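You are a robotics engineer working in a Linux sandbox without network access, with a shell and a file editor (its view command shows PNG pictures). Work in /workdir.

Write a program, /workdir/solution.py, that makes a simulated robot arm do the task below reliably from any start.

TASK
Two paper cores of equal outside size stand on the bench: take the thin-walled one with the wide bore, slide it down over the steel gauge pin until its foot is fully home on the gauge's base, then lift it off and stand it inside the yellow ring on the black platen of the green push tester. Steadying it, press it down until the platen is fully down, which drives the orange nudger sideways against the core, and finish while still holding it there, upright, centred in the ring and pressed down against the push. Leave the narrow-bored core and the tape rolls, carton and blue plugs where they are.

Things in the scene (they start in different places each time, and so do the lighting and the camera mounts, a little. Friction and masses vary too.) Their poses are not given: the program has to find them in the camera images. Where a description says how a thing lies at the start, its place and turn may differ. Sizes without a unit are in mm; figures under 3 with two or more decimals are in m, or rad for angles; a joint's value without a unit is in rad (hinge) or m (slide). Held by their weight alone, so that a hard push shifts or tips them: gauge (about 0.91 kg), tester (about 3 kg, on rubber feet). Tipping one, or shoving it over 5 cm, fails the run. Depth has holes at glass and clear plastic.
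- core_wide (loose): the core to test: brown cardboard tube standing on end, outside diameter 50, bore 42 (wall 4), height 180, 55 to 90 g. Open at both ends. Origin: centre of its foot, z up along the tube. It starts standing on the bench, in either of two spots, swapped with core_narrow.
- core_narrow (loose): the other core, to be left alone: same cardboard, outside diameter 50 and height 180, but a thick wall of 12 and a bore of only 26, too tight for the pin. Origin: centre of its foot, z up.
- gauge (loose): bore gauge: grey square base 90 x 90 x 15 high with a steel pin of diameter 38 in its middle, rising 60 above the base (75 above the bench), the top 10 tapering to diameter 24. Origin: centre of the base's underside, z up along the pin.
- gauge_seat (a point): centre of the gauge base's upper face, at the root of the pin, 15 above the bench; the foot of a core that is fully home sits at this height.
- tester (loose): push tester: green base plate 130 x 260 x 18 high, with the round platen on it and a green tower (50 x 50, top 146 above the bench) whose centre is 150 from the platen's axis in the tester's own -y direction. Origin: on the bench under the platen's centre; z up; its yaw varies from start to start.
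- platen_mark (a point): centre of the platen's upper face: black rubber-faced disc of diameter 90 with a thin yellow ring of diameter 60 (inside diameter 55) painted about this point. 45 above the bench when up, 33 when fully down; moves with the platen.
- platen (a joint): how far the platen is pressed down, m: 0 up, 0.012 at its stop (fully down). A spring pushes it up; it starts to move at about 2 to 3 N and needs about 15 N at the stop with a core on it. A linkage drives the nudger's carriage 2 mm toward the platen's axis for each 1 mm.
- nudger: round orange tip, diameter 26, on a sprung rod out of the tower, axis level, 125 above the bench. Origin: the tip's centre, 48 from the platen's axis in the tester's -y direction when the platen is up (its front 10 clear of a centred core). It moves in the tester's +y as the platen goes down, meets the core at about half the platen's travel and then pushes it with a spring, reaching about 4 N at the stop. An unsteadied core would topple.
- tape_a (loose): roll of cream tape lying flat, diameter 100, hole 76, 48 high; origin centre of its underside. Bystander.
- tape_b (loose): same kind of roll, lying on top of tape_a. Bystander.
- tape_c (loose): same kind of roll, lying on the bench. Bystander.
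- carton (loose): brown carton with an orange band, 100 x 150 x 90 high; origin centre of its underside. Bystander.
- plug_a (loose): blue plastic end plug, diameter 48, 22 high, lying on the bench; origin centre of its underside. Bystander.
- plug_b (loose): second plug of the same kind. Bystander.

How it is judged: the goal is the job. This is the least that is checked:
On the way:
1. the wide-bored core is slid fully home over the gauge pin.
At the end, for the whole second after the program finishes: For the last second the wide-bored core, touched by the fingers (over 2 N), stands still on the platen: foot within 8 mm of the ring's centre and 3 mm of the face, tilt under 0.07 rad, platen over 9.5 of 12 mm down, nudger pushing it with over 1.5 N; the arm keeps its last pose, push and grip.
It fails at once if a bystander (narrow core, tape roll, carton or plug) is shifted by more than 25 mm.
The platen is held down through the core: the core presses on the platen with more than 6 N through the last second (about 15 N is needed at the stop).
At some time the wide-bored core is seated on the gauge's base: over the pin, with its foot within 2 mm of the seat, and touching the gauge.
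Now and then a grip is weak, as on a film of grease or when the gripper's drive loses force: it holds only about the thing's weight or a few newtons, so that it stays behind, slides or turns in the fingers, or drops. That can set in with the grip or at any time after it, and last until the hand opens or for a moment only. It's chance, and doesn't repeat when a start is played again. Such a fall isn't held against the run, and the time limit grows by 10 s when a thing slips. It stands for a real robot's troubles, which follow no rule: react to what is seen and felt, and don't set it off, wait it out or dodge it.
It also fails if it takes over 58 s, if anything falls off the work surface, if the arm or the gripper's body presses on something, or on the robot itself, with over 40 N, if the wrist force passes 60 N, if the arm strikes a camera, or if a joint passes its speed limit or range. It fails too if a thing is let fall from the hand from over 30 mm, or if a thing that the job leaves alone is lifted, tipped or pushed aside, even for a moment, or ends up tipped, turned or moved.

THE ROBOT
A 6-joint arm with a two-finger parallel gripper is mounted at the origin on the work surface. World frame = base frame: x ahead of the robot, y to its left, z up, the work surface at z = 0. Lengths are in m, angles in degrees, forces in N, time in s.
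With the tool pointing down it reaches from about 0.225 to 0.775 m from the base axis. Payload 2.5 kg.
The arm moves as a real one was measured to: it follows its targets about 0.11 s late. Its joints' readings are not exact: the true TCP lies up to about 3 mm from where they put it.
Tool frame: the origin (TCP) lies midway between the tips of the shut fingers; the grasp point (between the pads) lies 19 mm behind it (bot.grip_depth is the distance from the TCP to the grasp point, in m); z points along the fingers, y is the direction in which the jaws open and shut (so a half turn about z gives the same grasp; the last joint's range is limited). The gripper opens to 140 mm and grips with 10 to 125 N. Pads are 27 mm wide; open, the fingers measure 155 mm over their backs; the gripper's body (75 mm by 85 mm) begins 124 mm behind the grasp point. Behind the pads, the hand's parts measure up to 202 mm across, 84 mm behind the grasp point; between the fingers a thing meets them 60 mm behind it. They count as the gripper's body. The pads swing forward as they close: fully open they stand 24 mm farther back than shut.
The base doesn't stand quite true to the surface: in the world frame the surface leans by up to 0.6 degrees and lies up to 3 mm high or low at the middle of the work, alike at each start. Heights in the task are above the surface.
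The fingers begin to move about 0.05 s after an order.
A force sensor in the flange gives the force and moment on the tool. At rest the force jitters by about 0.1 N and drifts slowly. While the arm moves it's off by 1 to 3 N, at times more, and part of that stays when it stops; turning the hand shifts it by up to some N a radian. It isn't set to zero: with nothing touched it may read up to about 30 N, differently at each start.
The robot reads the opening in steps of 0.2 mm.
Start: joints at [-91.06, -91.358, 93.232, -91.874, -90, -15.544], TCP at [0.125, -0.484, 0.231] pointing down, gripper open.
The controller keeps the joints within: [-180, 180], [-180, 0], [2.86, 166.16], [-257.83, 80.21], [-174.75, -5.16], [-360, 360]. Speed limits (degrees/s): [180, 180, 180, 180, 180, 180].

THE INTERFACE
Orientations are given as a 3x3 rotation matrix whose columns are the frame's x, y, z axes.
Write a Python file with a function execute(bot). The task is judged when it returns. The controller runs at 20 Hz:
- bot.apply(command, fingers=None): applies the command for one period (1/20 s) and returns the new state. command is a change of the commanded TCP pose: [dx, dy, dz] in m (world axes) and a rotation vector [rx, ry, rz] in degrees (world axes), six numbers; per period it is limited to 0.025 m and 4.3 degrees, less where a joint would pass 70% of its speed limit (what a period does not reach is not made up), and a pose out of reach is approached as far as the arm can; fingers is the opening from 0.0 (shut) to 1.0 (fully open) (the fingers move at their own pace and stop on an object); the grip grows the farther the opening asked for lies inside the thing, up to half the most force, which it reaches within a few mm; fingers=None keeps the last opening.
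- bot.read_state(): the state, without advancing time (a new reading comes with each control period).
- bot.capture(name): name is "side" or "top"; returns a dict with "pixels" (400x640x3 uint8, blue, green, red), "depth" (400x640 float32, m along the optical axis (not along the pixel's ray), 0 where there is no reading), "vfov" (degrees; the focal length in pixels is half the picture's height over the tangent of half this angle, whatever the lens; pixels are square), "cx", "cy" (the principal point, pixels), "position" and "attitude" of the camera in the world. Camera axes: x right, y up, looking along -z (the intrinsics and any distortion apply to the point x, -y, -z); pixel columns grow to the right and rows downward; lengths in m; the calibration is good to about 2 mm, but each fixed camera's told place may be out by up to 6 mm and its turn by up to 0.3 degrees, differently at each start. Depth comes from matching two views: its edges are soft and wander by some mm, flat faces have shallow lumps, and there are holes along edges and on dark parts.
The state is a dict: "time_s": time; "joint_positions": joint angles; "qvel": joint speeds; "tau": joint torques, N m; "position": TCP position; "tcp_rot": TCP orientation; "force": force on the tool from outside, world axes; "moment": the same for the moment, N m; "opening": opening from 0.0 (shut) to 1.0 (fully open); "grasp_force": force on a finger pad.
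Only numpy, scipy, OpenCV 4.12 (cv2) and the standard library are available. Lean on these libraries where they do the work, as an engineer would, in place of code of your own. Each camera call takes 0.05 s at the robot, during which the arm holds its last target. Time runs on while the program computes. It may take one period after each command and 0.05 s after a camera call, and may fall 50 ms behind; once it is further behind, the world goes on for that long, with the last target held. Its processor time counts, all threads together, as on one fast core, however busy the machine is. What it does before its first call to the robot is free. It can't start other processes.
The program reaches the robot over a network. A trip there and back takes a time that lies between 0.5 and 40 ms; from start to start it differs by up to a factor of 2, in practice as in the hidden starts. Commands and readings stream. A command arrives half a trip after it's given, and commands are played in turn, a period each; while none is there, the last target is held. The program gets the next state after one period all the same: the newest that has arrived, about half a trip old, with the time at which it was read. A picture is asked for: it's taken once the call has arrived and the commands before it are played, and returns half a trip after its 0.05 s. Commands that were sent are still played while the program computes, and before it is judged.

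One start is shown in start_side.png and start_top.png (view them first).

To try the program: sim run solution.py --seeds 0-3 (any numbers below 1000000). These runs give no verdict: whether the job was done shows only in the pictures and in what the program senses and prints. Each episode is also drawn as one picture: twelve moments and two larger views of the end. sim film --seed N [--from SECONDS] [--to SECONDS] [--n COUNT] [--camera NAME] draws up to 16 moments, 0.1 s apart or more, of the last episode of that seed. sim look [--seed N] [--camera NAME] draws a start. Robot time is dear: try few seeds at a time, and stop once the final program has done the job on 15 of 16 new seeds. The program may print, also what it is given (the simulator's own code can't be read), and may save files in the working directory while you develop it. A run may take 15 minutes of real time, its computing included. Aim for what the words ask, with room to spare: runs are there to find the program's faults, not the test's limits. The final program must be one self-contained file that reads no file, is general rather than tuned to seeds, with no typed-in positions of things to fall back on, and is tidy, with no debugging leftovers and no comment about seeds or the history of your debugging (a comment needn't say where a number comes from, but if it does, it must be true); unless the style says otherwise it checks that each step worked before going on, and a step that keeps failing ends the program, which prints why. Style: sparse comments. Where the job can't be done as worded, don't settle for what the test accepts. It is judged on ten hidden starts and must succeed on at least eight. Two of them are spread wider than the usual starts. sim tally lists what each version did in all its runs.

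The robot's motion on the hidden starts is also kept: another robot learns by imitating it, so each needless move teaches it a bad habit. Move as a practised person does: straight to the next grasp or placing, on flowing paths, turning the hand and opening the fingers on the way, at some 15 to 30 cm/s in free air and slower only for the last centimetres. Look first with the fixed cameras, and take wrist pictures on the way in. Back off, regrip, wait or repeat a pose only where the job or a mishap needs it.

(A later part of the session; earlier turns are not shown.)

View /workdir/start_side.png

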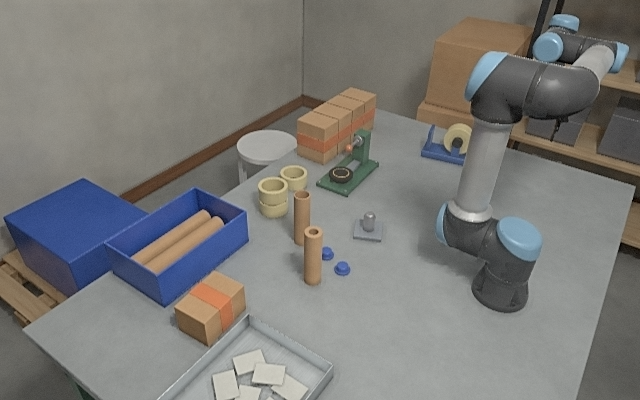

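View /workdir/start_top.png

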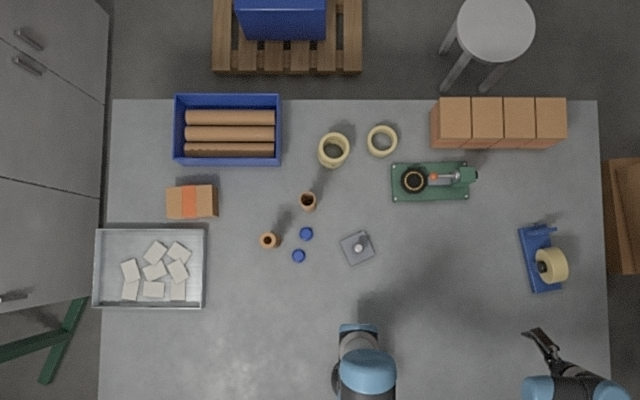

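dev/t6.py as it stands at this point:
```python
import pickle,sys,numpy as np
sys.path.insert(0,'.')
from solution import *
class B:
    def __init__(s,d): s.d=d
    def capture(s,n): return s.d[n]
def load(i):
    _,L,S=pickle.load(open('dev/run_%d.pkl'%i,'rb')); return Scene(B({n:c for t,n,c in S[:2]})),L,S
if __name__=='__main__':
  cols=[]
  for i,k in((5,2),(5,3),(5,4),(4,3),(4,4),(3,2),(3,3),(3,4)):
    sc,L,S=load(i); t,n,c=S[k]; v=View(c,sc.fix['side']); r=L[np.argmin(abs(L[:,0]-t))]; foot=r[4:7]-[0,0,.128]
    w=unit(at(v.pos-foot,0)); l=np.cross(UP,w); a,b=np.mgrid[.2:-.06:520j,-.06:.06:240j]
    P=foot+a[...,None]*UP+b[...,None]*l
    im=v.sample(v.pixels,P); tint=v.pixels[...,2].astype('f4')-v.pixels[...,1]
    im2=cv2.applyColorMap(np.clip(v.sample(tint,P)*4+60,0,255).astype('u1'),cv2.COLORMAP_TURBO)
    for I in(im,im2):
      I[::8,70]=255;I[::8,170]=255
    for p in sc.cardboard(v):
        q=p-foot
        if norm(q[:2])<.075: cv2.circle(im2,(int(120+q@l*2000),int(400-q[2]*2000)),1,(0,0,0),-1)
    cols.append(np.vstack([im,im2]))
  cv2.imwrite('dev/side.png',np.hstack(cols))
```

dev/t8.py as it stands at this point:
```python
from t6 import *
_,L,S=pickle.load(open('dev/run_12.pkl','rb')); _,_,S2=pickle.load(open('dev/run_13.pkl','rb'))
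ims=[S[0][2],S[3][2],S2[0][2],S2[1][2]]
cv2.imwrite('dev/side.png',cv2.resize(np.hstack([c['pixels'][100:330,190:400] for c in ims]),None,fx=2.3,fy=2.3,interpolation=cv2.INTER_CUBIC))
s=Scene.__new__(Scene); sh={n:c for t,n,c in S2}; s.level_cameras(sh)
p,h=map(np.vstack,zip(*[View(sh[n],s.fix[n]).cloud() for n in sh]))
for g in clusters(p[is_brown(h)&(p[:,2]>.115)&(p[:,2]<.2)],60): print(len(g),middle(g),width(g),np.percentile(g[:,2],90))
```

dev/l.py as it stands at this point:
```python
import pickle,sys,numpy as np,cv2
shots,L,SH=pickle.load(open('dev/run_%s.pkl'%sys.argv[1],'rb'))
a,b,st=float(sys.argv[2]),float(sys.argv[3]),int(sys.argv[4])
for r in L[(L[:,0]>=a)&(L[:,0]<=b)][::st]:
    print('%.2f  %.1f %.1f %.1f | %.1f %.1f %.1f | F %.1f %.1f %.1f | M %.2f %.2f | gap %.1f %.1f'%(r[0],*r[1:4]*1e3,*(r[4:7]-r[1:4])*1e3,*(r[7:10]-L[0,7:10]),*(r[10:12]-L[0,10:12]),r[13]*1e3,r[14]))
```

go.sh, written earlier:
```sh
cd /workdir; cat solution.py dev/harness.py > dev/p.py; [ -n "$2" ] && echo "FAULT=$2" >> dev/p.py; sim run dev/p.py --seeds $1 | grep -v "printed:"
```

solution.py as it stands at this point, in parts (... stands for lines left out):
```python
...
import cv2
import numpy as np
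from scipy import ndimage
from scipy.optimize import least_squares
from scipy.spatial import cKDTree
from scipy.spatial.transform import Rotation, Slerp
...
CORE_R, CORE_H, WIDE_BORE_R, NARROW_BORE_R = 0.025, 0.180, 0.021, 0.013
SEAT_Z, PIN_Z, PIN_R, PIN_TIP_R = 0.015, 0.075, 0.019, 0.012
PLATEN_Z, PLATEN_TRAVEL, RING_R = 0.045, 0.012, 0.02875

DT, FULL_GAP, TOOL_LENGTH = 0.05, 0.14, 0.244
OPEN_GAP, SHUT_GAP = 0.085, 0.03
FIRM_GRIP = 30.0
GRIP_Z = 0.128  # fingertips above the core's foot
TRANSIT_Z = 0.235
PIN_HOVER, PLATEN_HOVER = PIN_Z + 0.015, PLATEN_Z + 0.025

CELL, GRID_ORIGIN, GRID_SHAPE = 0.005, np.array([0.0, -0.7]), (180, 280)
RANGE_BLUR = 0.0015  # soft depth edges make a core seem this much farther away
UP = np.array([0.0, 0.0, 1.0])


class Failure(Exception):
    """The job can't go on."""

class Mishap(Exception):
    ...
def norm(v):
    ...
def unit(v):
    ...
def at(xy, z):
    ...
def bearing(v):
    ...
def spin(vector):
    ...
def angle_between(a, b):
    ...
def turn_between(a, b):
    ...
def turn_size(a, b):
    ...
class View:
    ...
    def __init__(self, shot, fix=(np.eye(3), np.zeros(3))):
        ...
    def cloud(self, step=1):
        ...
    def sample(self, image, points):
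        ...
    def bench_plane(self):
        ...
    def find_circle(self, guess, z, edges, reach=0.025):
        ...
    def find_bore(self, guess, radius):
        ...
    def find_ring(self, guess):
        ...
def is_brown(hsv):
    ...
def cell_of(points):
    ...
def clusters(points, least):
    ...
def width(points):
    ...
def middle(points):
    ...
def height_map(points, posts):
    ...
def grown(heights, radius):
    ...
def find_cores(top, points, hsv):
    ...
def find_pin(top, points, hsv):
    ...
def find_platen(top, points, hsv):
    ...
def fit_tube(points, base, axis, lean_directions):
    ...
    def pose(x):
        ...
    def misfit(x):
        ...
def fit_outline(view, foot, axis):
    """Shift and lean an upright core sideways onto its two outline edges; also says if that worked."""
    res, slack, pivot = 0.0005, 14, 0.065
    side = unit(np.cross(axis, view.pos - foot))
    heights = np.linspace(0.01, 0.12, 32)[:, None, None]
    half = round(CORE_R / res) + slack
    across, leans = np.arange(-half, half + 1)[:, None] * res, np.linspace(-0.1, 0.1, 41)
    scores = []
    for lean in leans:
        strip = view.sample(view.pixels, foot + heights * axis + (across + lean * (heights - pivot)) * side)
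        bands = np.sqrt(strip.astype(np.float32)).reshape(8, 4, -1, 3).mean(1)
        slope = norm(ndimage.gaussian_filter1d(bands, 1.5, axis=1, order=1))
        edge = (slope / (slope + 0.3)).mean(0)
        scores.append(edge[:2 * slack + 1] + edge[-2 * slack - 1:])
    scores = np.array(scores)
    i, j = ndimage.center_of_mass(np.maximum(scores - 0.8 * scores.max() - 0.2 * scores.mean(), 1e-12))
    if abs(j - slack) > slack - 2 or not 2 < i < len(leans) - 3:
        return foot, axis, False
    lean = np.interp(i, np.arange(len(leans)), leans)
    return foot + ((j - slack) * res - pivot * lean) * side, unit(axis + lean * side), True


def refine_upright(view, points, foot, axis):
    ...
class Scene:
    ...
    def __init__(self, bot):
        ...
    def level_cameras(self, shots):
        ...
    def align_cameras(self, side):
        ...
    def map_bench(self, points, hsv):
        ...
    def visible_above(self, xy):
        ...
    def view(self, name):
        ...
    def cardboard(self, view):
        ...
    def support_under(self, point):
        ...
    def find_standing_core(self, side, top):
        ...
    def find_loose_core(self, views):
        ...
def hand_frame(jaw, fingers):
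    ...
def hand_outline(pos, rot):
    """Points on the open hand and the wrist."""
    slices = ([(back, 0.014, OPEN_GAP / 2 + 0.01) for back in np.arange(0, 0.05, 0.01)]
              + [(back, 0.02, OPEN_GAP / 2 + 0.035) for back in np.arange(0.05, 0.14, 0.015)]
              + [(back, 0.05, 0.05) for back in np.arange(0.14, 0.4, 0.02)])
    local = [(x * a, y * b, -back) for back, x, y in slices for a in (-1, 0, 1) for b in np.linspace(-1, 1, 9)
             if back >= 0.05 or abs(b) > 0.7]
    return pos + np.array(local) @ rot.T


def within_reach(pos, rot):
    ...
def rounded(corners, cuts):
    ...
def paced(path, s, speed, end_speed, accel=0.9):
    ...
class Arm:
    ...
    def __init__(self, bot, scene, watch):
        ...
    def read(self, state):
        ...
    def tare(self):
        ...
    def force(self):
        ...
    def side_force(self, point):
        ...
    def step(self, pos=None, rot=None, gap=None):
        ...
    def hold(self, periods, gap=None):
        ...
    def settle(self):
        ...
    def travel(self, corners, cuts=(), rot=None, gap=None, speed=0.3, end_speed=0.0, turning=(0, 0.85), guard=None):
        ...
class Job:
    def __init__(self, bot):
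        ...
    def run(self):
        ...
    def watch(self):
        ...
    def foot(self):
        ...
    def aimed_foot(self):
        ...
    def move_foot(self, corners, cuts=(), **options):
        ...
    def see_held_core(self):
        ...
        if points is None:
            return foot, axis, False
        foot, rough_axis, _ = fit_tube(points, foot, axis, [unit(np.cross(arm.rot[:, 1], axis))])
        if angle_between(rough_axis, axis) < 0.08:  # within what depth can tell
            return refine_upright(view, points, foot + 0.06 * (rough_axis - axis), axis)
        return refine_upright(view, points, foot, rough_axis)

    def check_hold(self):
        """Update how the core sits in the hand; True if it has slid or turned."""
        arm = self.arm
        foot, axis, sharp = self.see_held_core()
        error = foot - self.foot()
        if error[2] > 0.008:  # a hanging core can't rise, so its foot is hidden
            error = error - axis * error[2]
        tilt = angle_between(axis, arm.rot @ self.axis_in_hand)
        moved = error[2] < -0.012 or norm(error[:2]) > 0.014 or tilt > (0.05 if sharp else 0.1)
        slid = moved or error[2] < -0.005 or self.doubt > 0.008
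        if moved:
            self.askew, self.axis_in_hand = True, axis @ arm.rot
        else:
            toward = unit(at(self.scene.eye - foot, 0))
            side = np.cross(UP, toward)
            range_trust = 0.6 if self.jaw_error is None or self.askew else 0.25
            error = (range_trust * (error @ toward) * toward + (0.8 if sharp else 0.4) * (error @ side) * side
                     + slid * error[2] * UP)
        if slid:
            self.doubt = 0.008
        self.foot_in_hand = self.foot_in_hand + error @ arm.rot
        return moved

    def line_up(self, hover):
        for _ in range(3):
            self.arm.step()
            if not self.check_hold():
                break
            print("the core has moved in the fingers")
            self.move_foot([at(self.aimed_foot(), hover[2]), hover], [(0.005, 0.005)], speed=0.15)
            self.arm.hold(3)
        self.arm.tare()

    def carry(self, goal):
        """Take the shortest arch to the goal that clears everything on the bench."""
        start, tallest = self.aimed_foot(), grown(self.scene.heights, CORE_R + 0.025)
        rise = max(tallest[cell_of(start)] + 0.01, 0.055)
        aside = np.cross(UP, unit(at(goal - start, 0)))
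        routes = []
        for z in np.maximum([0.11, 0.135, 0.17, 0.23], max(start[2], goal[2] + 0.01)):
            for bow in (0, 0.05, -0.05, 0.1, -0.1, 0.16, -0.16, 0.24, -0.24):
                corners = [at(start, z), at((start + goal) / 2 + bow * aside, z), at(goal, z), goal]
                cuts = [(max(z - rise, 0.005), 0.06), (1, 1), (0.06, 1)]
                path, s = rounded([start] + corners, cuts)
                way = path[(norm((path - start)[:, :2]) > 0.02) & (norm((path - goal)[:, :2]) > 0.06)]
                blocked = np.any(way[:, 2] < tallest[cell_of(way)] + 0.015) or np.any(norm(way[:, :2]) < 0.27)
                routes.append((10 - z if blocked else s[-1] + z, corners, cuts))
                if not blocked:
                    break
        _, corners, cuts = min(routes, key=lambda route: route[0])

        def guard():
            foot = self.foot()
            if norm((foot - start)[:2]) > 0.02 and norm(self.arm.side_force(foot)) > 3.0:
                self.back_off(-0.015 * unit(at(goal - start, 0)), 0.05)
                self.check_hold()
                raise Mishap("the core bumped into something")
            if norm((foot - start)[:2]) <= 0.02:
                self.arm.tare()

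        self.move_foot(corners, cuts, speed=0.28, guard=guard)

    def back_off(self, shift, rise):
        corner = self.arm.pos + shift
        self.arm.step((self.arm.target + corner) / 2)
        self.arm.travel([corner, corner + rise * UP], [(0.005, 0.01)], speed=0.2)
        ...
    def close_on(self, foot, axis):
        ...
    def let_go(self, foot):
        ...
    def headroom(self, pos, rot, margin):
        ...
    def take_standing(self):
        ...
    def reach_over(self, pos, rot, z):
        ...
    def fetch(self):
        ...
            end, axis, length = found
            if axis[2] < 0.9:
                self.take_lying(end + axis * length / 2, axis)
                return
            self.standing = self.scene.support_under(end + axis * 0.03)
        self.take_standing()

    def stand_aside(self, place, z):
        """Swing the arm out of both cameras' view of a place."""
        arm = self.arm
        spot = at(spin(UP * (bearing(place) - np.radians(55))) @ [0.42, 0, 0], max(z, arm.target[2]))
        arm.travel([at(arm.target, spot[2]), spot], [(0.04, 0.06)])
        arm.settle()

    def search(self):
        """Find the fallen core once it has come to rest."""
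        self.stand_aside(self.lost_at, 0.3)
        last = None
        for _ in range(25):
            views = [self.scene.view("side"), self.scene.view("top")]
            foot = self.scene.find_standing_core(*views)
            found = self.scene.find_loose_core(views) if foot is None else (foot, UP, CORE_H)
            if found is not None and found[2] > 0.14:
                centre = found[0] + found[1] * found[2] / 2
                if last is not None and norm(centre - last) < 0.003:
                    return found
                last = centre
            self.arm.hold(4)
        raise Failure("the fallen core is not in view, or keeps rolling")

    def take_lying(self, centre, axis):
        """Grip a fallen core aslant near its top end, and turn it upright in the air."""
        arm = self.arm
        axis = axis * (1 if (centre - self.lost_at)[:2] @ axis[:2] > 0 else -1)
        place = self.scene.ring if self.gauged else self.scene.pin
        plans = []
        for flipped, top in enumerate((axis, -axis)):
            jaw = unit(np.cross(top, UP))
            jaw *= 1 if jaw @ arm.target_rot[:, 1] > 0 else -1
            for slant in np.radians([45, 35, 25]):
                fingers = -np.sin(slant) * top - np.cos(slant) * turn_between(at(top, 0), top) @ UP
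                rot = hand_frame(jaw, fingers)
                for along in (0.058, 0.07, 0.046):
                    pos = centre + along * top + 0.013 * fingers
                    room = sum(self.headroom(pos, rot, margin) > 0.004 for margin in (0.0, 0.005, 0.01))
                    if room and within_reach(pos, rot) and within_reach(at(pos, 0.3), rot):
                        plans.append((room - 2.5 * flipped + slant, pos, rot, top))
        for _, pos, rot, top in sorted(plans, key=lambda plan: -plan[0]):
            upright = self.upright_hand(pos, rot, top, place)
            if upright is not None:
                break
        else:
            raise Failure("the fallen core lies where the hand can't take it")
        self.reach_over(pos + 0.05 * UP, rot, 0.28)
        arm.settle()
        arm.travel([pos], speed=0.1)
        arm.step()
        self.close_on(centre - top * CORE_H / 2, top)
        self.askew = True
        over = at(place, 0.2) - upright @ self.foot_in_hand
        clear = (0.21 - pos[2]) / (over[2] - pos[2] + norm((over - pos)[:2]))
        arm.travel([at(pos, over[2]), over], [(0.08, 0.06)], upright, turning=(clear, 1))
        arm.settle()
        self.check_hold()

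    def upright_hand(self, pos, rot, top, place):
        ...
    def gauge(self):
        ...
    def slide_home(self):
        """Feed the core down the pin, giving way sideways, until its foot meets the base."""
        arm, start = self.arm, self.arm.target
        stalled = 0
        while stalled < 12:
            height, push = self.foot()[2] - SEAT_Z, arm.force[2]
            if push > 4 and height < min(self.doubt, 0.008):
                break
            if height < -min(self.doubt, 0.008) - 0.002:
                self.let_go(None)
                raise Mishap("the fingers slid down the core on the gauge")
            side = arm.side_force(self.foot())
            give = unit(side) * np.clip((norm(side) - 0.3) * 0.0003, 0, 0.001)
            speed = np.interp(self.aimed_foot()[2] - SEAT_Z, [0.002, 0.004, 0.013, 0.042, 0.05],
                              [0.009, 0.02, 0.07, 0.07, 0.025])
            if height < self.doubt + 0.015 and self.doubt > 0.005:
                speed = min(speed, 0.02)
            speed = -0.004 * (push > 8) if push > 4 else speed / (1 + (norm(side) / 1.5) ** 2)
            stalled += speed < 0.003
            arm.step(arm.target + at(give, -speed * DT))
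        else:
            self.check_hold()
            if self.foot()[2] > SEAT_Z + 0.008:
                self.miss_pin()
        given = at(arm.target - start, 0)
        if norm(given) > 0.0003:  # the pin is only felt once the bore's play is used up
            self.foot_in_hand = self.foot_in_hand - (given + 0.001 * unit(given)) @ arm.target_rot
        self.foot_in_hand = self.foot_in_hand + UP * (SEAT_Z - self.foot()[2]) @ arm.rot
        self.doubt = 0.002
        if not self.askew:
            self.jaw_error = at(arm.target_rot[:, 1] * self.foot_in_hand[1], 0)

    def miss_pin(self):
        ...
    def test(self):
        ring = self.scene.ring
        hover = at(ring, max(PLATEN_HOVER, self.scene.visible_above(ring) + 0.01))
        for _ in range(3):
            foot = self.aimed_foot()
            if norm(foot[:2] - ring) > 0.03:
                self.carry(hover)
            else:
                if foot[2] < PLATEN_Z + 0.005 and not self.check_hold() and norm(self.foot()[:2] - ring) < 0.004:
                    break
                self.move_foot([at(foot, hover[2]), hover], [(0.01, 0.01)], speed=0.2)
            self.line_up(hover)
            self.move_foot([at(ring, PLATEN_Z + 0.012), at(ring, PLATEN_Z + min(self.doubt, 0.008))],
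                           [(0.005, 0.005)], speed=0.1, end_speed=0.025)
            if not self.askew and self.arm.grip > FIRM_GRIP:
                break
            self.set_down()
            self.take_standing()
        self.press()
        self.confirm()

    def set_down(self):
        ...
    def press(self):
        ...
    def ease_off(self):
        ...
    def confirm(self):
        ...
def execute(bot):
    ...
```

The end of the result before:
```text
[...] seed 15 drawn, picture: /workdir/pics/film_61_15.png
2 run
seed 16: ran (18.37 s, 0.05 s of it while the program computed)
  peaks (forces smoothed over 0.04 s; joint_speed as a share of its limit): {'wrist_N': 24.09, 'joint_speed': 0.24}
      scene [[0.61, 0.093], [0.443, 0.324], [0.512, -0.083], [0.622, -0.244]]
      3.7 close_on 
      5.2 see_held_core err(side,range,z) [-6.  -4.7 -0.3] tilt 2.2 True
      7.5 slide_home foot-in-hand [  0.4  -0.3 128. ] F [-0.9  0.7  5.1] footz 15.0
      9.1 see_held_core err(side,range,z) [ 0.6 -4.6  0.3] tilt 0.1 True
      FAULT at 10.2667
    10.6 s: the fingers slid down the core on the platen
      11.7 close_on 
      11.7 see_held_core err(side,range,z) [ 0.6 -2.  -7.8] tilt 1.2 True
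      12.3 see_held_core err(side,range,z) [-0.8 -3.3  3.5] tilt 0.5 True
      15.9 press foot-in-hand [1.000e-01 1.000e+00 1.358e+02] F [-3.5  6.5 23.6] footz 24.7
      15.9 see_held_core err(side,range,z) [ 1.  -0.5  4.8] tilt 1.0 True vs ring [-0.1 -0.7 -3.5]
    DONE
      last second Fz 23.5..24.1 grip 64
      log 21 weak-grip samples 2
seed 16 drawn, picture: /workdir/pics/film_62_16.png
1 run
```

```bash
cd /workdir; cat > dev/t8.py <<'E'
from t6 import *
sc,L,S=load(19); a=S[-1][2]['pixels'][100:300,300:500]
sc,L,S=load(21); b=S[2][2]['pixels'][120:320,220:420]
cv2.imwrite('dev/side.png',cv2.resize(np.hstack([a,b]),None,fx=4,fy=4,interpolation=cv2.INTER_CUBIC))
E
python3 dev/t8.py; python3 dev/l.py 21 5.1 7.6 1 | cut -c1-110
```

View /workdir/dev/side.png

View /workdir/pics/film_61_15.png

```text
5.13  511.9 -83.0 218.0 | 1.8 2.9 6.9 | F 4.0 5.1 -1.2 | M -0.11 -0.23 | gap 47.8 61.8
5.18  511.9 -83.0 218.0 | 0.6 1.2 3.5 | F 4.4 5.7 -1.4 | M -0.06 -0.27 | gap 47.8 61.8
5.30  511.5 -83.0 217.0 | 0.4 0.1 1.4 | F 4.9 6.1 -0.3 | M -0.00 -0.32 | gap 47.8 61.8
5.35  510.5 -83.0 214.6 | 1.3 -0.1 3.3 | F 4.8 6.3 0.2 | M 0.01 -0.33 | gap 47.8 61.8
5.40  508.7 -82.8 210.5 | 2.7 -0.2 6.4 | F 5.6 6.1 0.0 | M 0.00 -0.37 | gap 47.8 61.8
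5.45  507.2 -82.7 206.9 | 3.5 -0.3 7.9 | F 4.8 6.0 0.3 | M 0.01 -0.37 | gap 47.8 61.8
5.50  506.4 -82.7 205.0 | 3.0 -0.2 6.8 | F 4.8 5.8 -1.4 | M 0.02 -0.33 | gap 47.8 61.8
5.55  506.4 -82.7 203.8 | 1.6 -0.1 4.9 | F 4.5 6.2 -1.3 | M 0.05 -0.29 | gap 47.8 61.8
5.60  506.4 -82.7 202.5 | 0.6 -0.0 3.7 | F 4.1 6.0 -1.3 | M 0.03 -0.28 | gap 47.8 61.8
5.65  506.4 -82.7 201.3 | 0.2 0.0 3.3 | F 3.9 6.3 -0.8 | M 0.03 -0.28 | gap 47.8 61.8
5.70  506.4 -82.7 200.0 | 0.1 0.0 3.1 | F 4.6 5.8 -0.8 | M 0.02 -0.31 | gap 47.8 61.8
5.75  506.4 -82.7 198.8 | 0.0 -0.0 3.1 | F 4.4 6.3 -0.4 | M 0.03 -0.32 | gap 47.8 61.8
5.80  506.4 -82.7 197.5 | -0.0 0.0 3.0 | F 4.0 6.1 -0.5 | M 0.02 -0.29 | gap 47.8 61.8
5.85  506.4 -82.7 196.3 | -0.0 0.0 3.0 | F 4.2 6.7 -0.9 | M 0.05 -0.31 | gap 47.8 61.8
5.90  506.4 -82.7 195.0 | -0.0 0.0 3.0 | F 4.4 6.9 -1.2 | M 0.07 -0.33 | gap 47.8 61.8
5.95  506.4 -82.7 193.8 | 0.0 0.0 3.0 | F 4.6 6.4 0.0 | M 0.01 -0.57 | gap 47.8 61.8
6.00  506.5 -82.7 192.8 | 0.0 -0.0 2.9 | F 5.8 6.9 0.9 | M -0.08 -0.96 | gap 47.8 61.8
6.05  507.0 -82.8 192.2 | -0.2 -0.0 2.4 | F 6.3 6.4 1.7 | M -0.20 -1.30 | gap 47.8 61.7
6.10  507.7 -82.9 191.9 | -0.6 0.1 1.9 | F 7.2 5.9 2.7 | M -0.26 -1.49 | gap 47.8 61.7
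6.15  508.5 -83.1 191.6 | -1.1 0.2 1.5 | F 6.4 5.8 2.8 | M -0.22 -1.45 | gap 47.8 61.7
6.20  509.4 -83.3 191.3 | -1.4 0.3 1.3 | F 5.7 5.8 1.9 | M -0.14 -1.26 | gap 47.8 61.7
6.25  510.0 -83.4 190.9 | -1.4 0.3 1.2 | F 5.3 5.5 -0.2 | M -0.03 -1.05 | gap 47.8 61.7
6.30  510.6 -83.4 190.2 | -1.4 0.2 1.3 | F 4.5 6.2 -0.7 | M 0.07 -0.64 | gap 47.8 61.8
6.35  510.7 -83.4 188.8 | -1.0 0.1 2.2 | F 3.7 6.2 -0.2 | M 0.03 -0.35 | gap 47.8 62.0
6.40  510.7 -83.4 186.4 | -0.5 0.0 3.9 | F 3.7 6.1 -0.3 | M 0.03 -0.28 | gap 47.8 62.0
6.45  510.7 -83.4 183.3 | -0.2 -0.0 5.7 | F 4.1 5.9 -0.0 | M 0.04 -0.30 | gap 47.8 62.0
6.50  510.7 -83.4 179.8 | -0.1 -0.0 7.1 | F 5.5 6.2 -0.7 | M 0.04 -0.34 | gap 47.8 62.0
6.55  510.7 -83.4 176.3 | 0.0 -0.0 7.9 | F 4.6 6.3 -0.6 | M 0.05 -0.33 | gap 47.8 62.0
6.60  510.7 -83.4 172.9 | 0.0 -0.0 8.2 | F 3.8 5.7 -0.8 | M 0.03 -0.29 | gap 47.8 62.0
6.65  510.7 -83.4 169.4 | 0.0 -0.0 8.4 | F 4.8 5.5 -1.5 | M 0.02 -0.32 | gap 47.8 62.0
6.70  510.7 -83.4 165.9 | 0.0 -0.0 8.4 | F 4.6 5.8 -1.0 | M 0.02 -0.33 | gap 47.8 62.0
6.75  510.7 -83.4 162.4 | -0.0 -0.0 8.4 | F 4.2 5.3 -0.9 | M 0.01 -0.31 | gap 47.8 62.0
6.80  510.7 -83.4 158.9 | -0.0 -0.0 8.4 | F 4.5 5.8 -0.7 | M 0.01 -0.30 | gap 47.8 62.0
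6.85  510.7 -83.4 155.4 | -0.0 -0.0 8.4 | F 4.1 6.1 -0.7 | M 0.02 -0.28 | gap 47.8 62.0
6.90  510.7 -83.4 152.1 | -0.0 -0.0 8.3 | F 4.5 5.8 -0.4 | M 0.02 -0.32 | gap 47.8 62.0
6.95  510.7 -83.4 149.7 | -0.0 0.0 7.2 | F 4.5 5.7 0.4 | M -0.00 -0.31 | gap 47.8 62.0
7.00  510.7 -83.4 147.9 | -0.1 0.0 5.8 | F 4.8 5.9 -1.3 | M 0.03 -0.32 | gap 47.8 62.0
7.05  510.7 -83.4 146.7 | -0.1 0.0 4.3 | F 4.4 5.9 -1.6 | M 0.04 -0.30 | gap 47.8 62.0
7.10  510.7 -83.4 145.8 | -0.1 0.0 3.2 | F 4.5 5.9 -1.6 | M 0.03 -0.32 | gap 47.8 62.0
7.15  510.7 -83.4 145.1 | -0.1 0.0 2.4 | F 4.8 6.1 -1.1 | M 0.02 -0.32 | gap 47.8 62.0
7.20  510.7 -83.4 144.6 | -0.1 0.0 1.7 | F 4.4 5.7 -1.2 | M 0.02 -0.32 | gap 47.8 62.0
7.25  510.7 -83.4 144.2 | -0.1 0.0 1.3 | F 4.3 5.7 -1.2 | M 0.03 -0.31 | gap 47.8 62.0
7.30  510.7 -83.4 143.7 | -0.1 0.0 1.1 | F 4.7 6.0 -1.0 | M 0.03 -0.33 | gap 47.8 62.0
7.35  510.7 -83.4 143.3 | -0.1 0.0 1.1 | F 4.6 5.8 -0.8 | M 0.03 -0.31 | gap 47.8 62.0
7.40  510.7 -83.4 142.8 | -0.0 0.0 1.0 | F 4.3 5.7 -1.0 | M 0.04 -0.31 | gap 47.8 62.0
7.45  510.7 -83.4 142.4 | -0.0 0.0 1.0 | F 4.3 6.2 -0.8 | M 0.05 -0.31 | gap 47.8 62.0
7.50  510.7 -83.4 141.9 | -0.0 0.0 1.1 | F 3.4 7.3 4.5 | M 0.37 -0.00 | gap 47.8 62.4
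7.55  510.7 -83.4 143.4 | 0.2 0.1 -0.5 | F 2.1 8.2 9.6 | M 0.82 0.56 | gap 47.8 63.0
7.60  510.7 -83.4 146.3 | 0.1 0.1 -3.3 | F 2.8 7.3 4.6 | M 0.44 0.22 | gap 47.8 62.6
```

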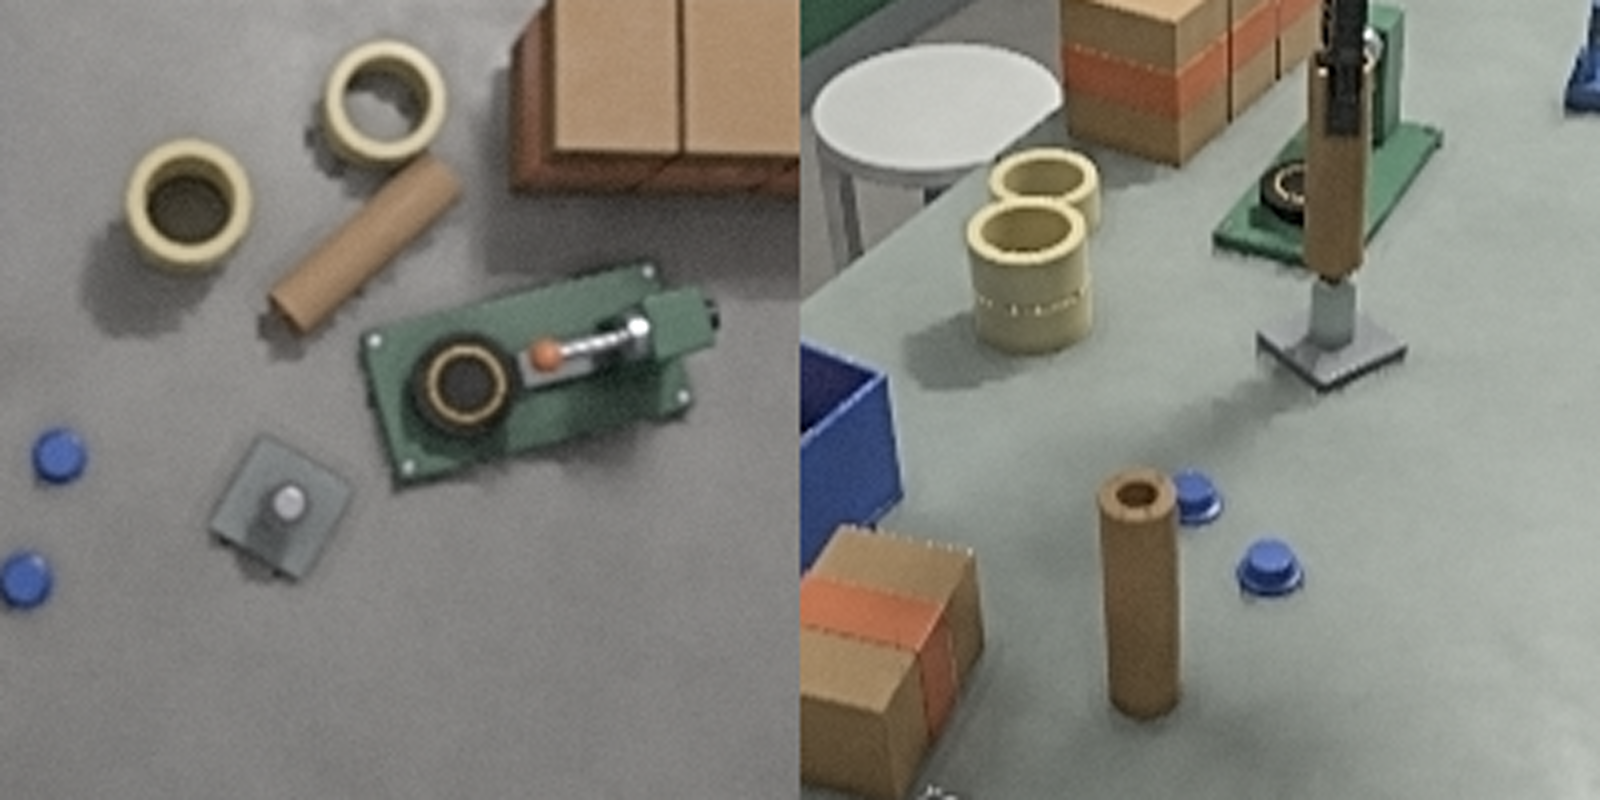

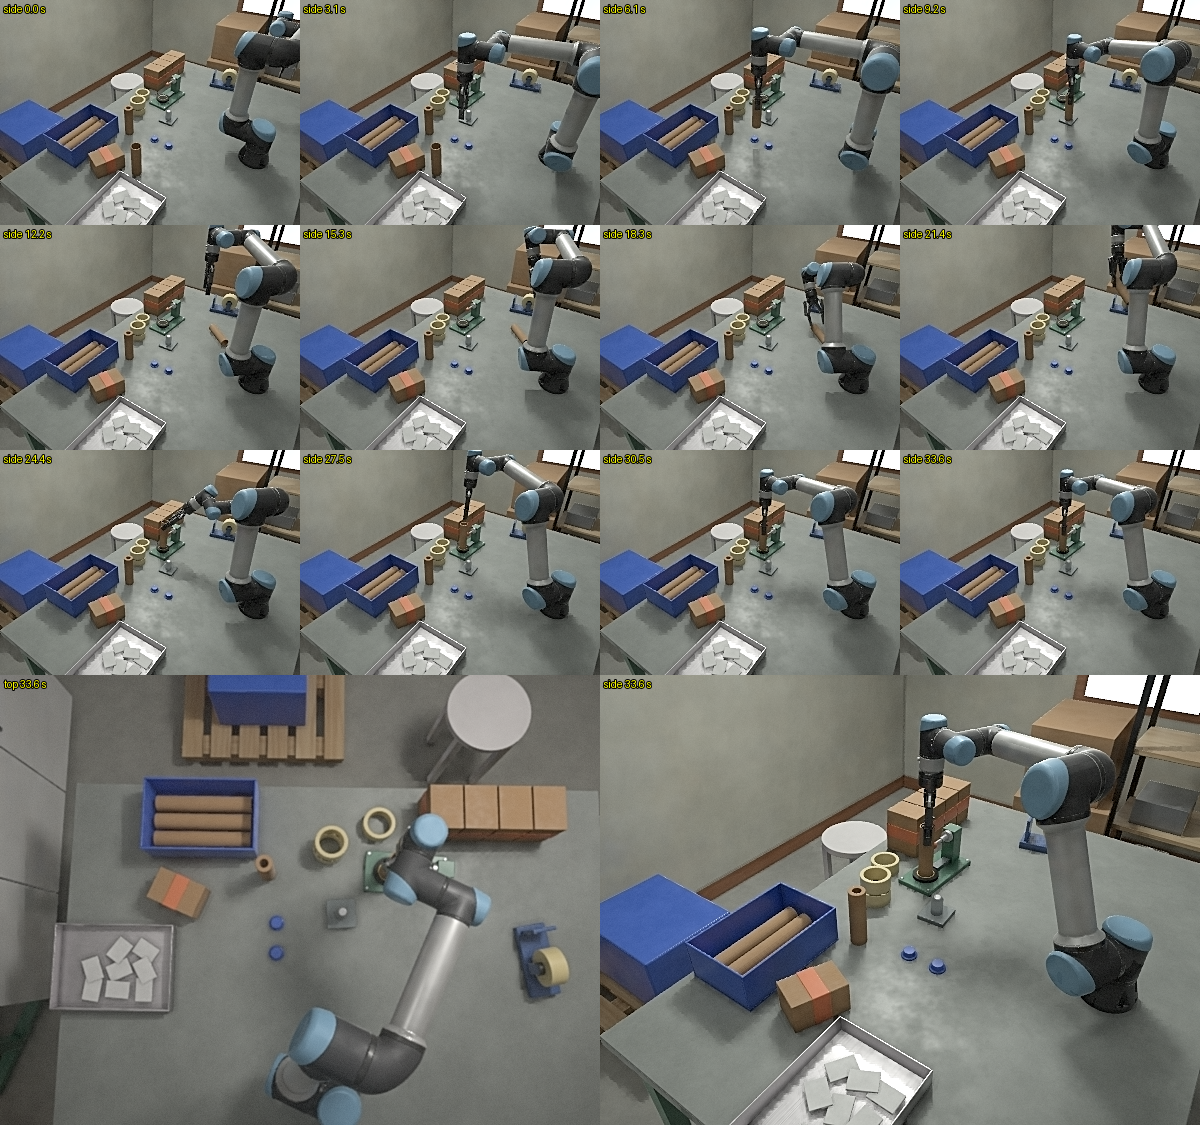

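```bash
cd /workdir; cat > dev/t8.py <<'E'
from t6 import *
np.set_printoptions(precision=3,suppress=True)
sc,L,S=load(19); j=Job.__new__(Job); j.scene=sc
axis=np.array([0.6846,-0.7289,-0.004]); centre=np.array([0.6634,-0.0672,0.024])+.085*axis
for top in(axis,-axis):
  jaw=unit(np.cross(top,UP))
  for slant in np.radians([45,35,25,10]):
    fingers=-np.sin(slant)*top-np.cos(slant)*turn_between(at(top,0),top)@UP; rot=hand_frame(jaw,fingers)
    for along in(.058,.07,.046):
        pos=centre+along*top+.013*fingers
        print(np.degrees(slant).round(),along,np.array([j.headroom(pos,rot,m) for m in(0,.005,.01)]),within_reach(pos,rot),within_reach(at(pos,.3),rot),within_reach(at(pos,.2),rot),j.upright_hand(pos,rot,top,sc.ring) is not None)
sc,L,S=load(21); v=View(S[2][2],sc.fix['side']); foot=at(sc.pin,.092); w=unit(at(v.pos-foot,0)); l=np.cross(UP,w)
p=sc.cardboard(v); p=p[norm(p[:,:2]-foot[:2])<.07]; f,a,_=fit_tube(p,foot,UP,[l]); print((f+.06*a-foot)@l,a@l)
a,b=np.mgrid[.2:-.06:780j,-.06:.06:360j]; im=v.sample(v.pixels,foot+a[...,None]*UP+b[...,None]*l); im[::8,105]=255; im[::8,255]=255; cv2.imwrite('dev/side.png',im)
E
python3 dev/t8.py
```

View /workdir/dev/side.png

```text
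45.0 0.058 [-0.092 -0.093 -0.102] False False False False
45.0 0.07 [-0.102 -0.104 -0.113] False False False False
45.0 0.046 [-0.087 -0.087 -0.087] False False False False
35.0 0.058 [-0.068 -0.069 -0.08 ] False False False False
35.0 0.07 [-0.08  -0.082 -0.094] False False False False
35.0 0.046 [-0.066 -0.067 -0.067] False False False False
25.0 0.058 [-0.047 -0.048 -0.048] False False False False
25.0 0.07 [-0.056 -0.058 -0.071] False False False False
25.0 0.046 [-0.046 -0.046 -0.046] False False False False
10.0 0.058 [-0.041 -0.041 -0.041] True False False False
10.0 0.07 [-0.041 -0.041 -0.041] True False False False
10.0 0.046 [-0.041 -0.042 -0.042] True False False False
45.0 0.058 [-0.059 -0.06  -0.06 ] True True True True
45.0 0.07 [-0.059 -0.059 -0.059] True True True True
45.0 0.046 [-0.055 -0.059 -0.06 ] True True True True
35.0 0.058 [-0.053 -0.053 -0.053] True True True True
35.0 0.07 [-0.052 -0.053 -0.053] True True True True
35.0 0.046 [-0.049 -0.049 -0.052] True True True True
25.0 0.058 [-0.045 -0.046 -0.046] True True True True
25.0 0.07 [-0.046 -0.046 -0.046] True True True True
25.0 0.046 [-0.042 -0.042 -0.045] True True True True
10.0 0.058 [-0.034 -0.034 -0.038] True True True True
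10.0 0.07 [-0.039 -0.039 -0.039] True True True True
10.0 0.046 [-0.034 -0.034 -0.038] True True True True
0.00041537779213027997 0.022549668800123296
```

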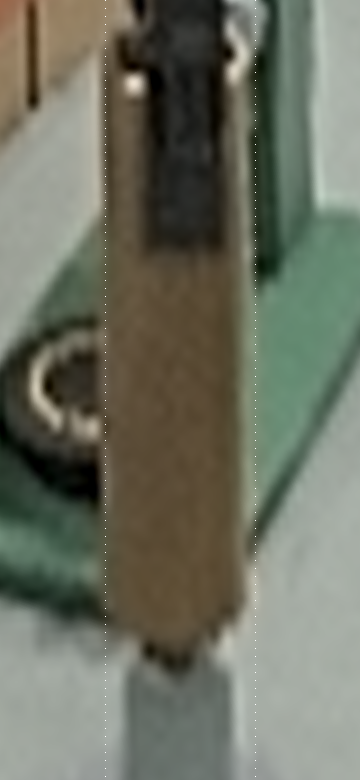

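```bash
cd /workdir; python3 - <<'E'
s=open('solution.py').read()
def rep(a,b):
    global s
    assert s.count(a)==1,(a,s.count(a)); s=s.replace(a,b)
def cut(a,b,new):
    global s
    i=s.index(a); j=s.index(b,i); s=s[:i]+new+s[j:]
rep("RANGE_BLUR = 0.0015","RANGE_BLUR = 0.002")
rep("    return foot + ((j - slack) * res - pivot * lean) * side, unit(axis + lean * side), True",
"    shift = 0.65 * (j - slack) * res  # the given pose, from depth, keeps some weight\n    return foot + (shift - pivot * lean) * side, unit(axis + lean * side), True")
cut("    slices = (","    return pos + np.array(local)",'''    local = []
    for back in np.r_[0:0.14:0.01, 0.14:0.4:0.02]:
        thick = np.interp(back, [0.06, 0.08, 0.13, 0.14], [0.014, 0.02, 0.02, 0.05])
        wide = OPEN_GAP / 2 + np.interp(back, [0, 0.05, 0.08, 0.13, 0.16], [0.008, 0.016, 0.035, 0.035, 0.01])
        local += [(a * thick, b * wide, -back) for a in (-1, 0, 1) for b in np.linspace(-1, 1, 9)
                  if back > 0.07 or abs(b) > 0.7]
''')
cut("    def check_hold","    def line_up",'''    def check_hold(self, resting=False):
        """Update how the core sits in the hand; True if it has slid or turned."""
        arm = self.arm
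        foot, axis, sharp = self.see_held_core()
        error, expected = foot - self.foot(), arm.rot @ self.axis_in_hand
        if resting or error[2] > 0.008:  # the foot is hidden, or merges with what it stands on
            error = error - axis * error[2]
        tilt = angle_between(axis, expected)
        moved = error[2] < -0.012 or norm(error[:2]) > 0.014 or tilt > (0.05 if sharp else 0.1)
        slid = moved or error[2] < -0.005 or self.doubt > 0.008
        if moved:
            self.askew, self.axis_in_hand = True, axis @ arm.rot
        else:
            error = error + 0.04 * (axis - expected)  # the core's middle is seen better than its foot
            toward = unit(at(self.scene.eye - foot, 0))
            side = np.cross(UP, toward)
            trust = (0.6, 0.8) if self.jaw_error is None or self.askew or slid else (0.25, 0.6)
            error = trust[0] * (error @ toward) * toward + trust[1] * (error @ side) * side + slid * error[2] * UP
        if slid:
            self.doubt = 0.008
        self.foot_in_hand = self.foot_in_hand + error @ arm.rot
        return moved

''')
rep('''                if foot[2] < PLATEN_Z + 0.005 and not self.check_hold() and norm(self.foot()[:2] - ring) < 0.004:
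''','''                resting = foot[2] < PLATEN_Z + 0.005
                if resting and not self.check_hold(resting) and norm(self.foot()[:2] - ring) < 0.004:
''')
cut("        self.stand_aside(self.lost_at, 0.3)","    def take_lying",'''        for swing in (-55, 50):
            self.stand_aside(self.lost_at, 0.3, swing)
            last = None
            for _ in range(15):
                views = [self.scene.view("side"), self.scene.view("top")]
                foot = self.scene.find_standing_core(*views)
                found = self.scene.find_loose_core(views) if foot is None else (foot, UP, CORE_H)
                if found is not None and found[2] > 0.15:
                    centre = found[0] + found[1] * found[2] / 2
                    if last is not None and norm(centre - last) < 0.003:
                        return found
                    last = centre
                self.arm.hold(4)
        raise Failure("the fallen core is not in view, or keeps rolling")

''')
cut("    def stand_aside","    def search",'''    def stand_aside(self, place, z, swing=-55):
        """Swing the arm out of the cameras' view of a place."""
        arm = self.arm
        spot = at(spin(UP * (bearing(place) + np.radians(swing))) @ [0.42, 0, 0], max(z, arm.target[2]))
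        mid = at(unit((spot + arm.target)[:2]) * 0.5, spot[2])
        arm.travel([at(arm.target, spot[2]), mid, spot], [(0.04, 0.06), (1, 1)])
        arm.settle()

''')
open('solution.py','w').write(s)
E
sed -i '/^sc,L,S=load(21)/,$d' dev/t8.py; python3 dev/t8.py | tail -12
bash dev/go.sh 17-18 "(lambda j: norm(j.arm.pos[:2]-j.scene.wide)>.05,.052,.04)";  bash dev/go.sh 19 "(lambda j: j.gauged and norm(j.arm.pos[:2]-j.scene.pin)>.02,.052,.04)"; bash dev/go.sh 20 "(lambda j: not j.gauged and norm(j.foot()[:2]-j.scene.pin)<.01 and j.foot()[2]<.06,.052,.09)"
```

```text
45.0 0.058 [-0.038 -0.043 -0.048] True True True True
45.0 0.07 [-0.022 -0.038 -0.061] True True True True
45.0 0.046 [-0.043 -0.043 -0.048] True True True True
35.0 0.058 [-0.035 -0.039 -0.041] True True True True
35.0 0.07 [-0.023 -0.034 -0.056] True True True True
35.0 0.046 [-0.034 -0.035 -0.04 ] True True True True
25.0 0.058 [-0.027 -0.027 -0.035] True True True True
25.0 0.07 [-0.017 -0.027 -0.042] True True True True
25.0 0.046 [-0.023 -0.023 -0.031] True True True True
10.0 0.058 [-0.014 -0.014 -0.024] True True True True
10.0 0.07 [-0.009 -0.018 -0.028] True True True True
10.0 0.046 [-0.009 -0.014 -0.014] True True True True
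seed 17: ran (14.12 s, 0.07 s of it while the program computed)
  peaks (forces smoothed over 0.04 s; joint_speed as a share of its limit): {'wrist_N': 23.56, 'joint_speed': 0.27}
      scene [[0.493, 0.288], [0.622, 0.232], [0.475, 0.086], [0.607, -0.209]]
      4.1 close_on 
      FAULT at 4.9583
      5.6 see_held_core err(side,range,z) [-1.4  2.5  1.5] tilt 0.1 True
      7.9 slide_home foot-in-hand [ -0.2  -2.4 128.3] F [-0.7  0.4  9.1] footz 15.0
      9.9 see_held_core err(side,range,z) [-2.2 -2.8 -1.1] tilt 0.9 True
      11.6 press foot-in-hand [  0.7  -1.6 128.3] F [-3.7  3.6 23.2] footz 33.0
      11.6 see_held_core err(side,range,z) [-0.9 -0.4 22.2] tilt 1.5 True vs ring [-1.7 -1.  22.2]
    DONE
      last second Fz 23.2..23.7 grip 63
      log 23 weak-grip samples 1
seed 18: ran (13.31 s, 0.07 s of it while the program computed)
  peaks (forces smoothed over 0.04 s; joint_speed as a share of its limit): {'wrist_N': 25.56, 'joint_speed': 0.26}
      scene [[0.547, 0.129], [0.437, 0.318], [0.558, -0.028], [0.551, -0.262]]
      3.8 close_on 
      FAULT at 4.6167
      5.1 see_held_core err(side,range,z) [-3.2  1.7 -6.5] tilt 0.1 True
      7.2 slide_home foot-in-hand [  1.7  -3.9 138.3] F [-3.9  3.4 18.3] footz 15.0
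      8.9 see_held_core err(side,range,z) [-0.3 -3.2 -2.3] tilt 0.2 True
      10.8 press foot-in-hand [  1.7  -3.1 138.3] F [-5.2  7.1 25.2] footz 34.1
      10.8 see_held_core err(side,range,z) [-0.  -0.7 -3.5] tilt 0.3 True vs ring [-0.7 -1.1 -2.4]
    DONE
      last second Fz 25.4..26.1 grip 64
      log 22 weak-grip samples 2
seed 17 drawn, picture: /workdir/pics/film_64_17.png
seed 18 drawn, picture: /workdir/pics/film_64_18.png
2 run
seed 19: ran (13.31 s, 0.06 s of it while the program computed)
  peaks (forces smoothed over 0.04 s; joint_speed as a share of its limit): {'wrist_N': 25.7, 'joint_speed': 0.27}
      scene [[0.531, 0.149], [0.435, 0.365], [0.606, 0.061], [0.472, -0.165]]
      3.8 close_on 
      5.0 see_held_core err(side,range,z) [-1.2  0.6  0.3] tilt 0.4 True
      7.1 slide_home foot-in-hand [-1.000e-01 -1.300e+00  1.283e+02] F [-1.2 -0.3  6.1] footz 15.0
      FAULT at 7.875
      8.9 see_held_core err(side,range,z) [-3.5 -1.  -6.8] tilt 0.1 True
      10.8 press foot-in-hand [  2.5  -0.5 135.1] F [-3.8  5.4 25.7] footz 33.5
      10.8 see_held_core err(side,range,z) [-0.5  0.5 -0. ] tilt 0.4 True vs ring [-1.3  0.   0.5]
    DONE
      last second Fz 25.4..25.9 grip 64
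      log 24 weak-grip samples 1
seed 19 drawn, picture: /workdir/pics/film_65_19.png
1 run
seed 20: ran (14.5 s, 0.07 s of it while the program computed)
  peaks (forces smoothed over 0.04 s; joint_speed as a share of its limit): {'wrist_N': 31.4, 'joint_speed': 0.25}
      scene [[0.579, 0.089], [0.42, 0.284], [0.642, -0.046], [0.44, -0.263]]
      3.7 close_on 
      5.0 see_held_core err(side,range,z) [ 0.2 -1.8  2.1] tilt 0.7 True
      FAULT at 6.15
      7.0 see_held_core err(side,range,z) [ -1.9  -0.6 -22.7] tilt 0.8 True
      7.0 slide_home foot-in-hand [  4.6   1.  157.3] F [-0.5  1.9 15. ] footz 15.0
      8.1 close_on 
      10.0 see_held_core err(side,range,z) [-3.5 -3.1  0.1] tilt 0.2 True
      12.0 press foot-in-hand [  2.5   2.1 128. ] F [-3.9  7.6 28.5] footz 32.4
      12.0 see_held_core err(side,range,z) [ 0.1 -0.5 23.3] tilt 0.1 True vs ring [-0.7 -1.1 22.7]
    DONE
      last second Fz 28.3..28.8 grip 64
      log 25 weak-grip samples 4
seed 20 drawn, picture: /workdir/pics/film_66_20.png
1 run
```

```bash
cd /workdir; python3 - <<'E'
s=open('solution.py').read()
def rep(a,b):
    global s
    assert s.count(a)==1,(a,s.count(a)); s=s.replace(a,b)
def cut(a,b,new):
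    global s
    i=s.index(a); j=s.index(b,i); s=s[:i]+new+s[j:]
rep("PIN_Z + 0.015, PLATEN_Z + 0.025","PIN_Z + 0.033, PLATEN_Z + 0.035")
rep("max(start[2], goal[2] + 0.01)","max(start[2], goal[2] + 0.018)")
cut("        def guard():","        self.move_foot(corners, cuts, speed=0.28",'''        def guard():
            foot = self.foot()
            if norm((foot - start)[:2]) < 0.02:
                self.arm.tare()
            elif norm(self.arm.side_force(foot)) > 3 or self.arm.force[2] > 8:
                self.back_off(-0.015 * unit(at(goal - start, 0)), 0.05)
                self.check_hold()
                raise Mishap("the core bumped into something")

''')
rep('''            if self.foot()[2] > SEAT_Z + 0.008:
                self.miss_pin()
''','''            if self.foot()[2] > SEAT_Z + 0.012:
                self.miss_pin()
            self.askew = True
''')
open('solution.py','w').write(s)
E
bash dev/go.sh 21 "(lambda j: norm(j.arm.pos[:2]-j.scene.wide)>.05,.052,.09)";  bash dev/go.sh 22 "(lambda j: norm(j.arm.pos[:2]-j.scene.wide)>.05,.051,.14)"; bash dev/go.sh 23 "(lambda j: j.gauged and norm(j.arm.pos[:2]-j.scene.pin)>.03,.052,.09)"
cat solution.py dev/harness.py > dev/p.py; cat >> dev/p.py <<'E'
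_g=Job.gauge; _st=[]
def _gauge(self):
    if not _st: _st.append(1); self.scene.pin=self.scene.pin+[.011,.007]
    _g(self)
Job.gauge=_gauge
E
sim run dev/p.py --seeds 24
```

```text
seed 21: ran (22.7 s, 0.07 s of it while the program computed)
  peaks (forces smoothed over 0.04 s; joint_speed as a share of its limit): {'wrist_N': 3.48, 'joint_speed': 0.28}
      scene [[0.546, 0.251], [0.65, 0.293], [0.454, 0.037], [0.55, -0.309]]
      4.1 close_on 
      FAULT at 4.9583
    5.2 s: the core slipped out of the fingers
    STOPPED the fallen core is not in view, or keeps rolling
      log 26 weak-grip samples 6
seed 21 drawn, picture: /workdir/pics/film_67_21.png
1 run
seed 22: stopped at 5.40 s: the force at the wrist passed 60 N (5.4 s, 0.06 s of it while the program computed)
  peaks (forces smoothed over 0.04 s; joint_speed as a share of its limit): {'wrist_N': 63.38, 'joint_speed': 0.25}
      scene [[0.623, 0.202], [0.445, 0.271], [0.546, 0.113], [0.487, -0.239]]
      4.1 close_on 
      FAULT at 5.0583
      log 27 weak-grip samples 4
seed 22 drawn, picture: /workdir/pics/film_68_22.png
1 run
seed 23: ran (16.85 s, 0.06 s of it while the program computed)
  peaks (forces smoothed over 0.04 s; joint_speed as a share of its limit): {'wrist_N': 26.91, 'joint_speed': 0.26}
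      scene [[0.434, 0.208], [0.651, 0.254], [0.499, -0.015], [0.479, -0.193]]
      3.9 close_on 
      5.5 see_held_core err(side,range,z) [ 0.  -0.2  2.4] tilt 0.5 True
      7.6 slide_home foot-in-hand [2.000e-01 1.000e-01 1.285e+02] F [-1.2  0.7 10.2] footz 15.0
      FAULT at 8.4417
      9.8 see_held_core err(side,range,z) [ -0.2  -1.3 -54.8] tilt 0.3 True
    9.9 s: the core bumped into something
      10.3 see_held_core err(side,range,z) [ 0.8  1.4 -0.1] tilt 1.4 True
      12.9 close_on 
      12.9 see_held_core err(side,range,z) [ 0.9  1.  -3.5] tilt 0.0 True
      14.3 press foot-in-hand [-5.00e-01 -1.00e-01  1.28e+02] F [-5.4  6.6 26.1] footz 32.7
      14.3 see_held_core err(side,range,z) [ 1.3 -1.6 21.8] tilt 0.2 True vs ring [ 1.  -1.8 21.6]
    DONE
      last second Fz 25.9..26.8 grip 63
      log 28 weak-grip samples 4
seed 23 drawn, picture: /workdir/pics/film_69_23.png
1 run
seed 24: ran (20.12 s, 0.06 s of it while the program computed)
  peaks (forces smoothed over 0.04 s; joint_speed as a share of its limit): {'wrist_N': 32.03, 'joint_speed': 0.26}
  printed:
      scene [[0.586, 0.204], [0.476, 0.304], [0.487, 0.094], [0.518, -0.272]]
      4.0 close_on 
      5.3 see_held_core err(side,range,z) [-1.5  2.2  4.3] tilt 0.2 True
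      6.6 see_held_core err(side,range,z) [ 1.3 -0.9  1.3] tilt 0.5 True
    9.2 s: the core did not go down the pin
      11.4 see_held_core err(side,range,z) [-0.3  0.1  2.9] tilt 0.1 True
      13.6 slide_home foot-in-hand [  0.5  -0.8 128.2] F [-0.9 -0.4  6.8] footz 15.0
      15.7 see_held_core err(side,range,z) [-0.5  0.8  0.2] tilt 0.1 True
      17.6 press foot-in-hand [  0.8  -1.  128.2] F [-3.5  5.6 23.2] footz 32.9
      17.6 see_held_core err(side,range,z) [0.5 2.2 1.6] tilt 0.2 True vs ring [-0.1  1.7  1.4]
    DONE
      last second Fz 23.1..23.6 grip 63
      log 29 weak-grip samples 0
seed 24 drawn, picture: /workdir/pics/film_70_24.png
1 run
```

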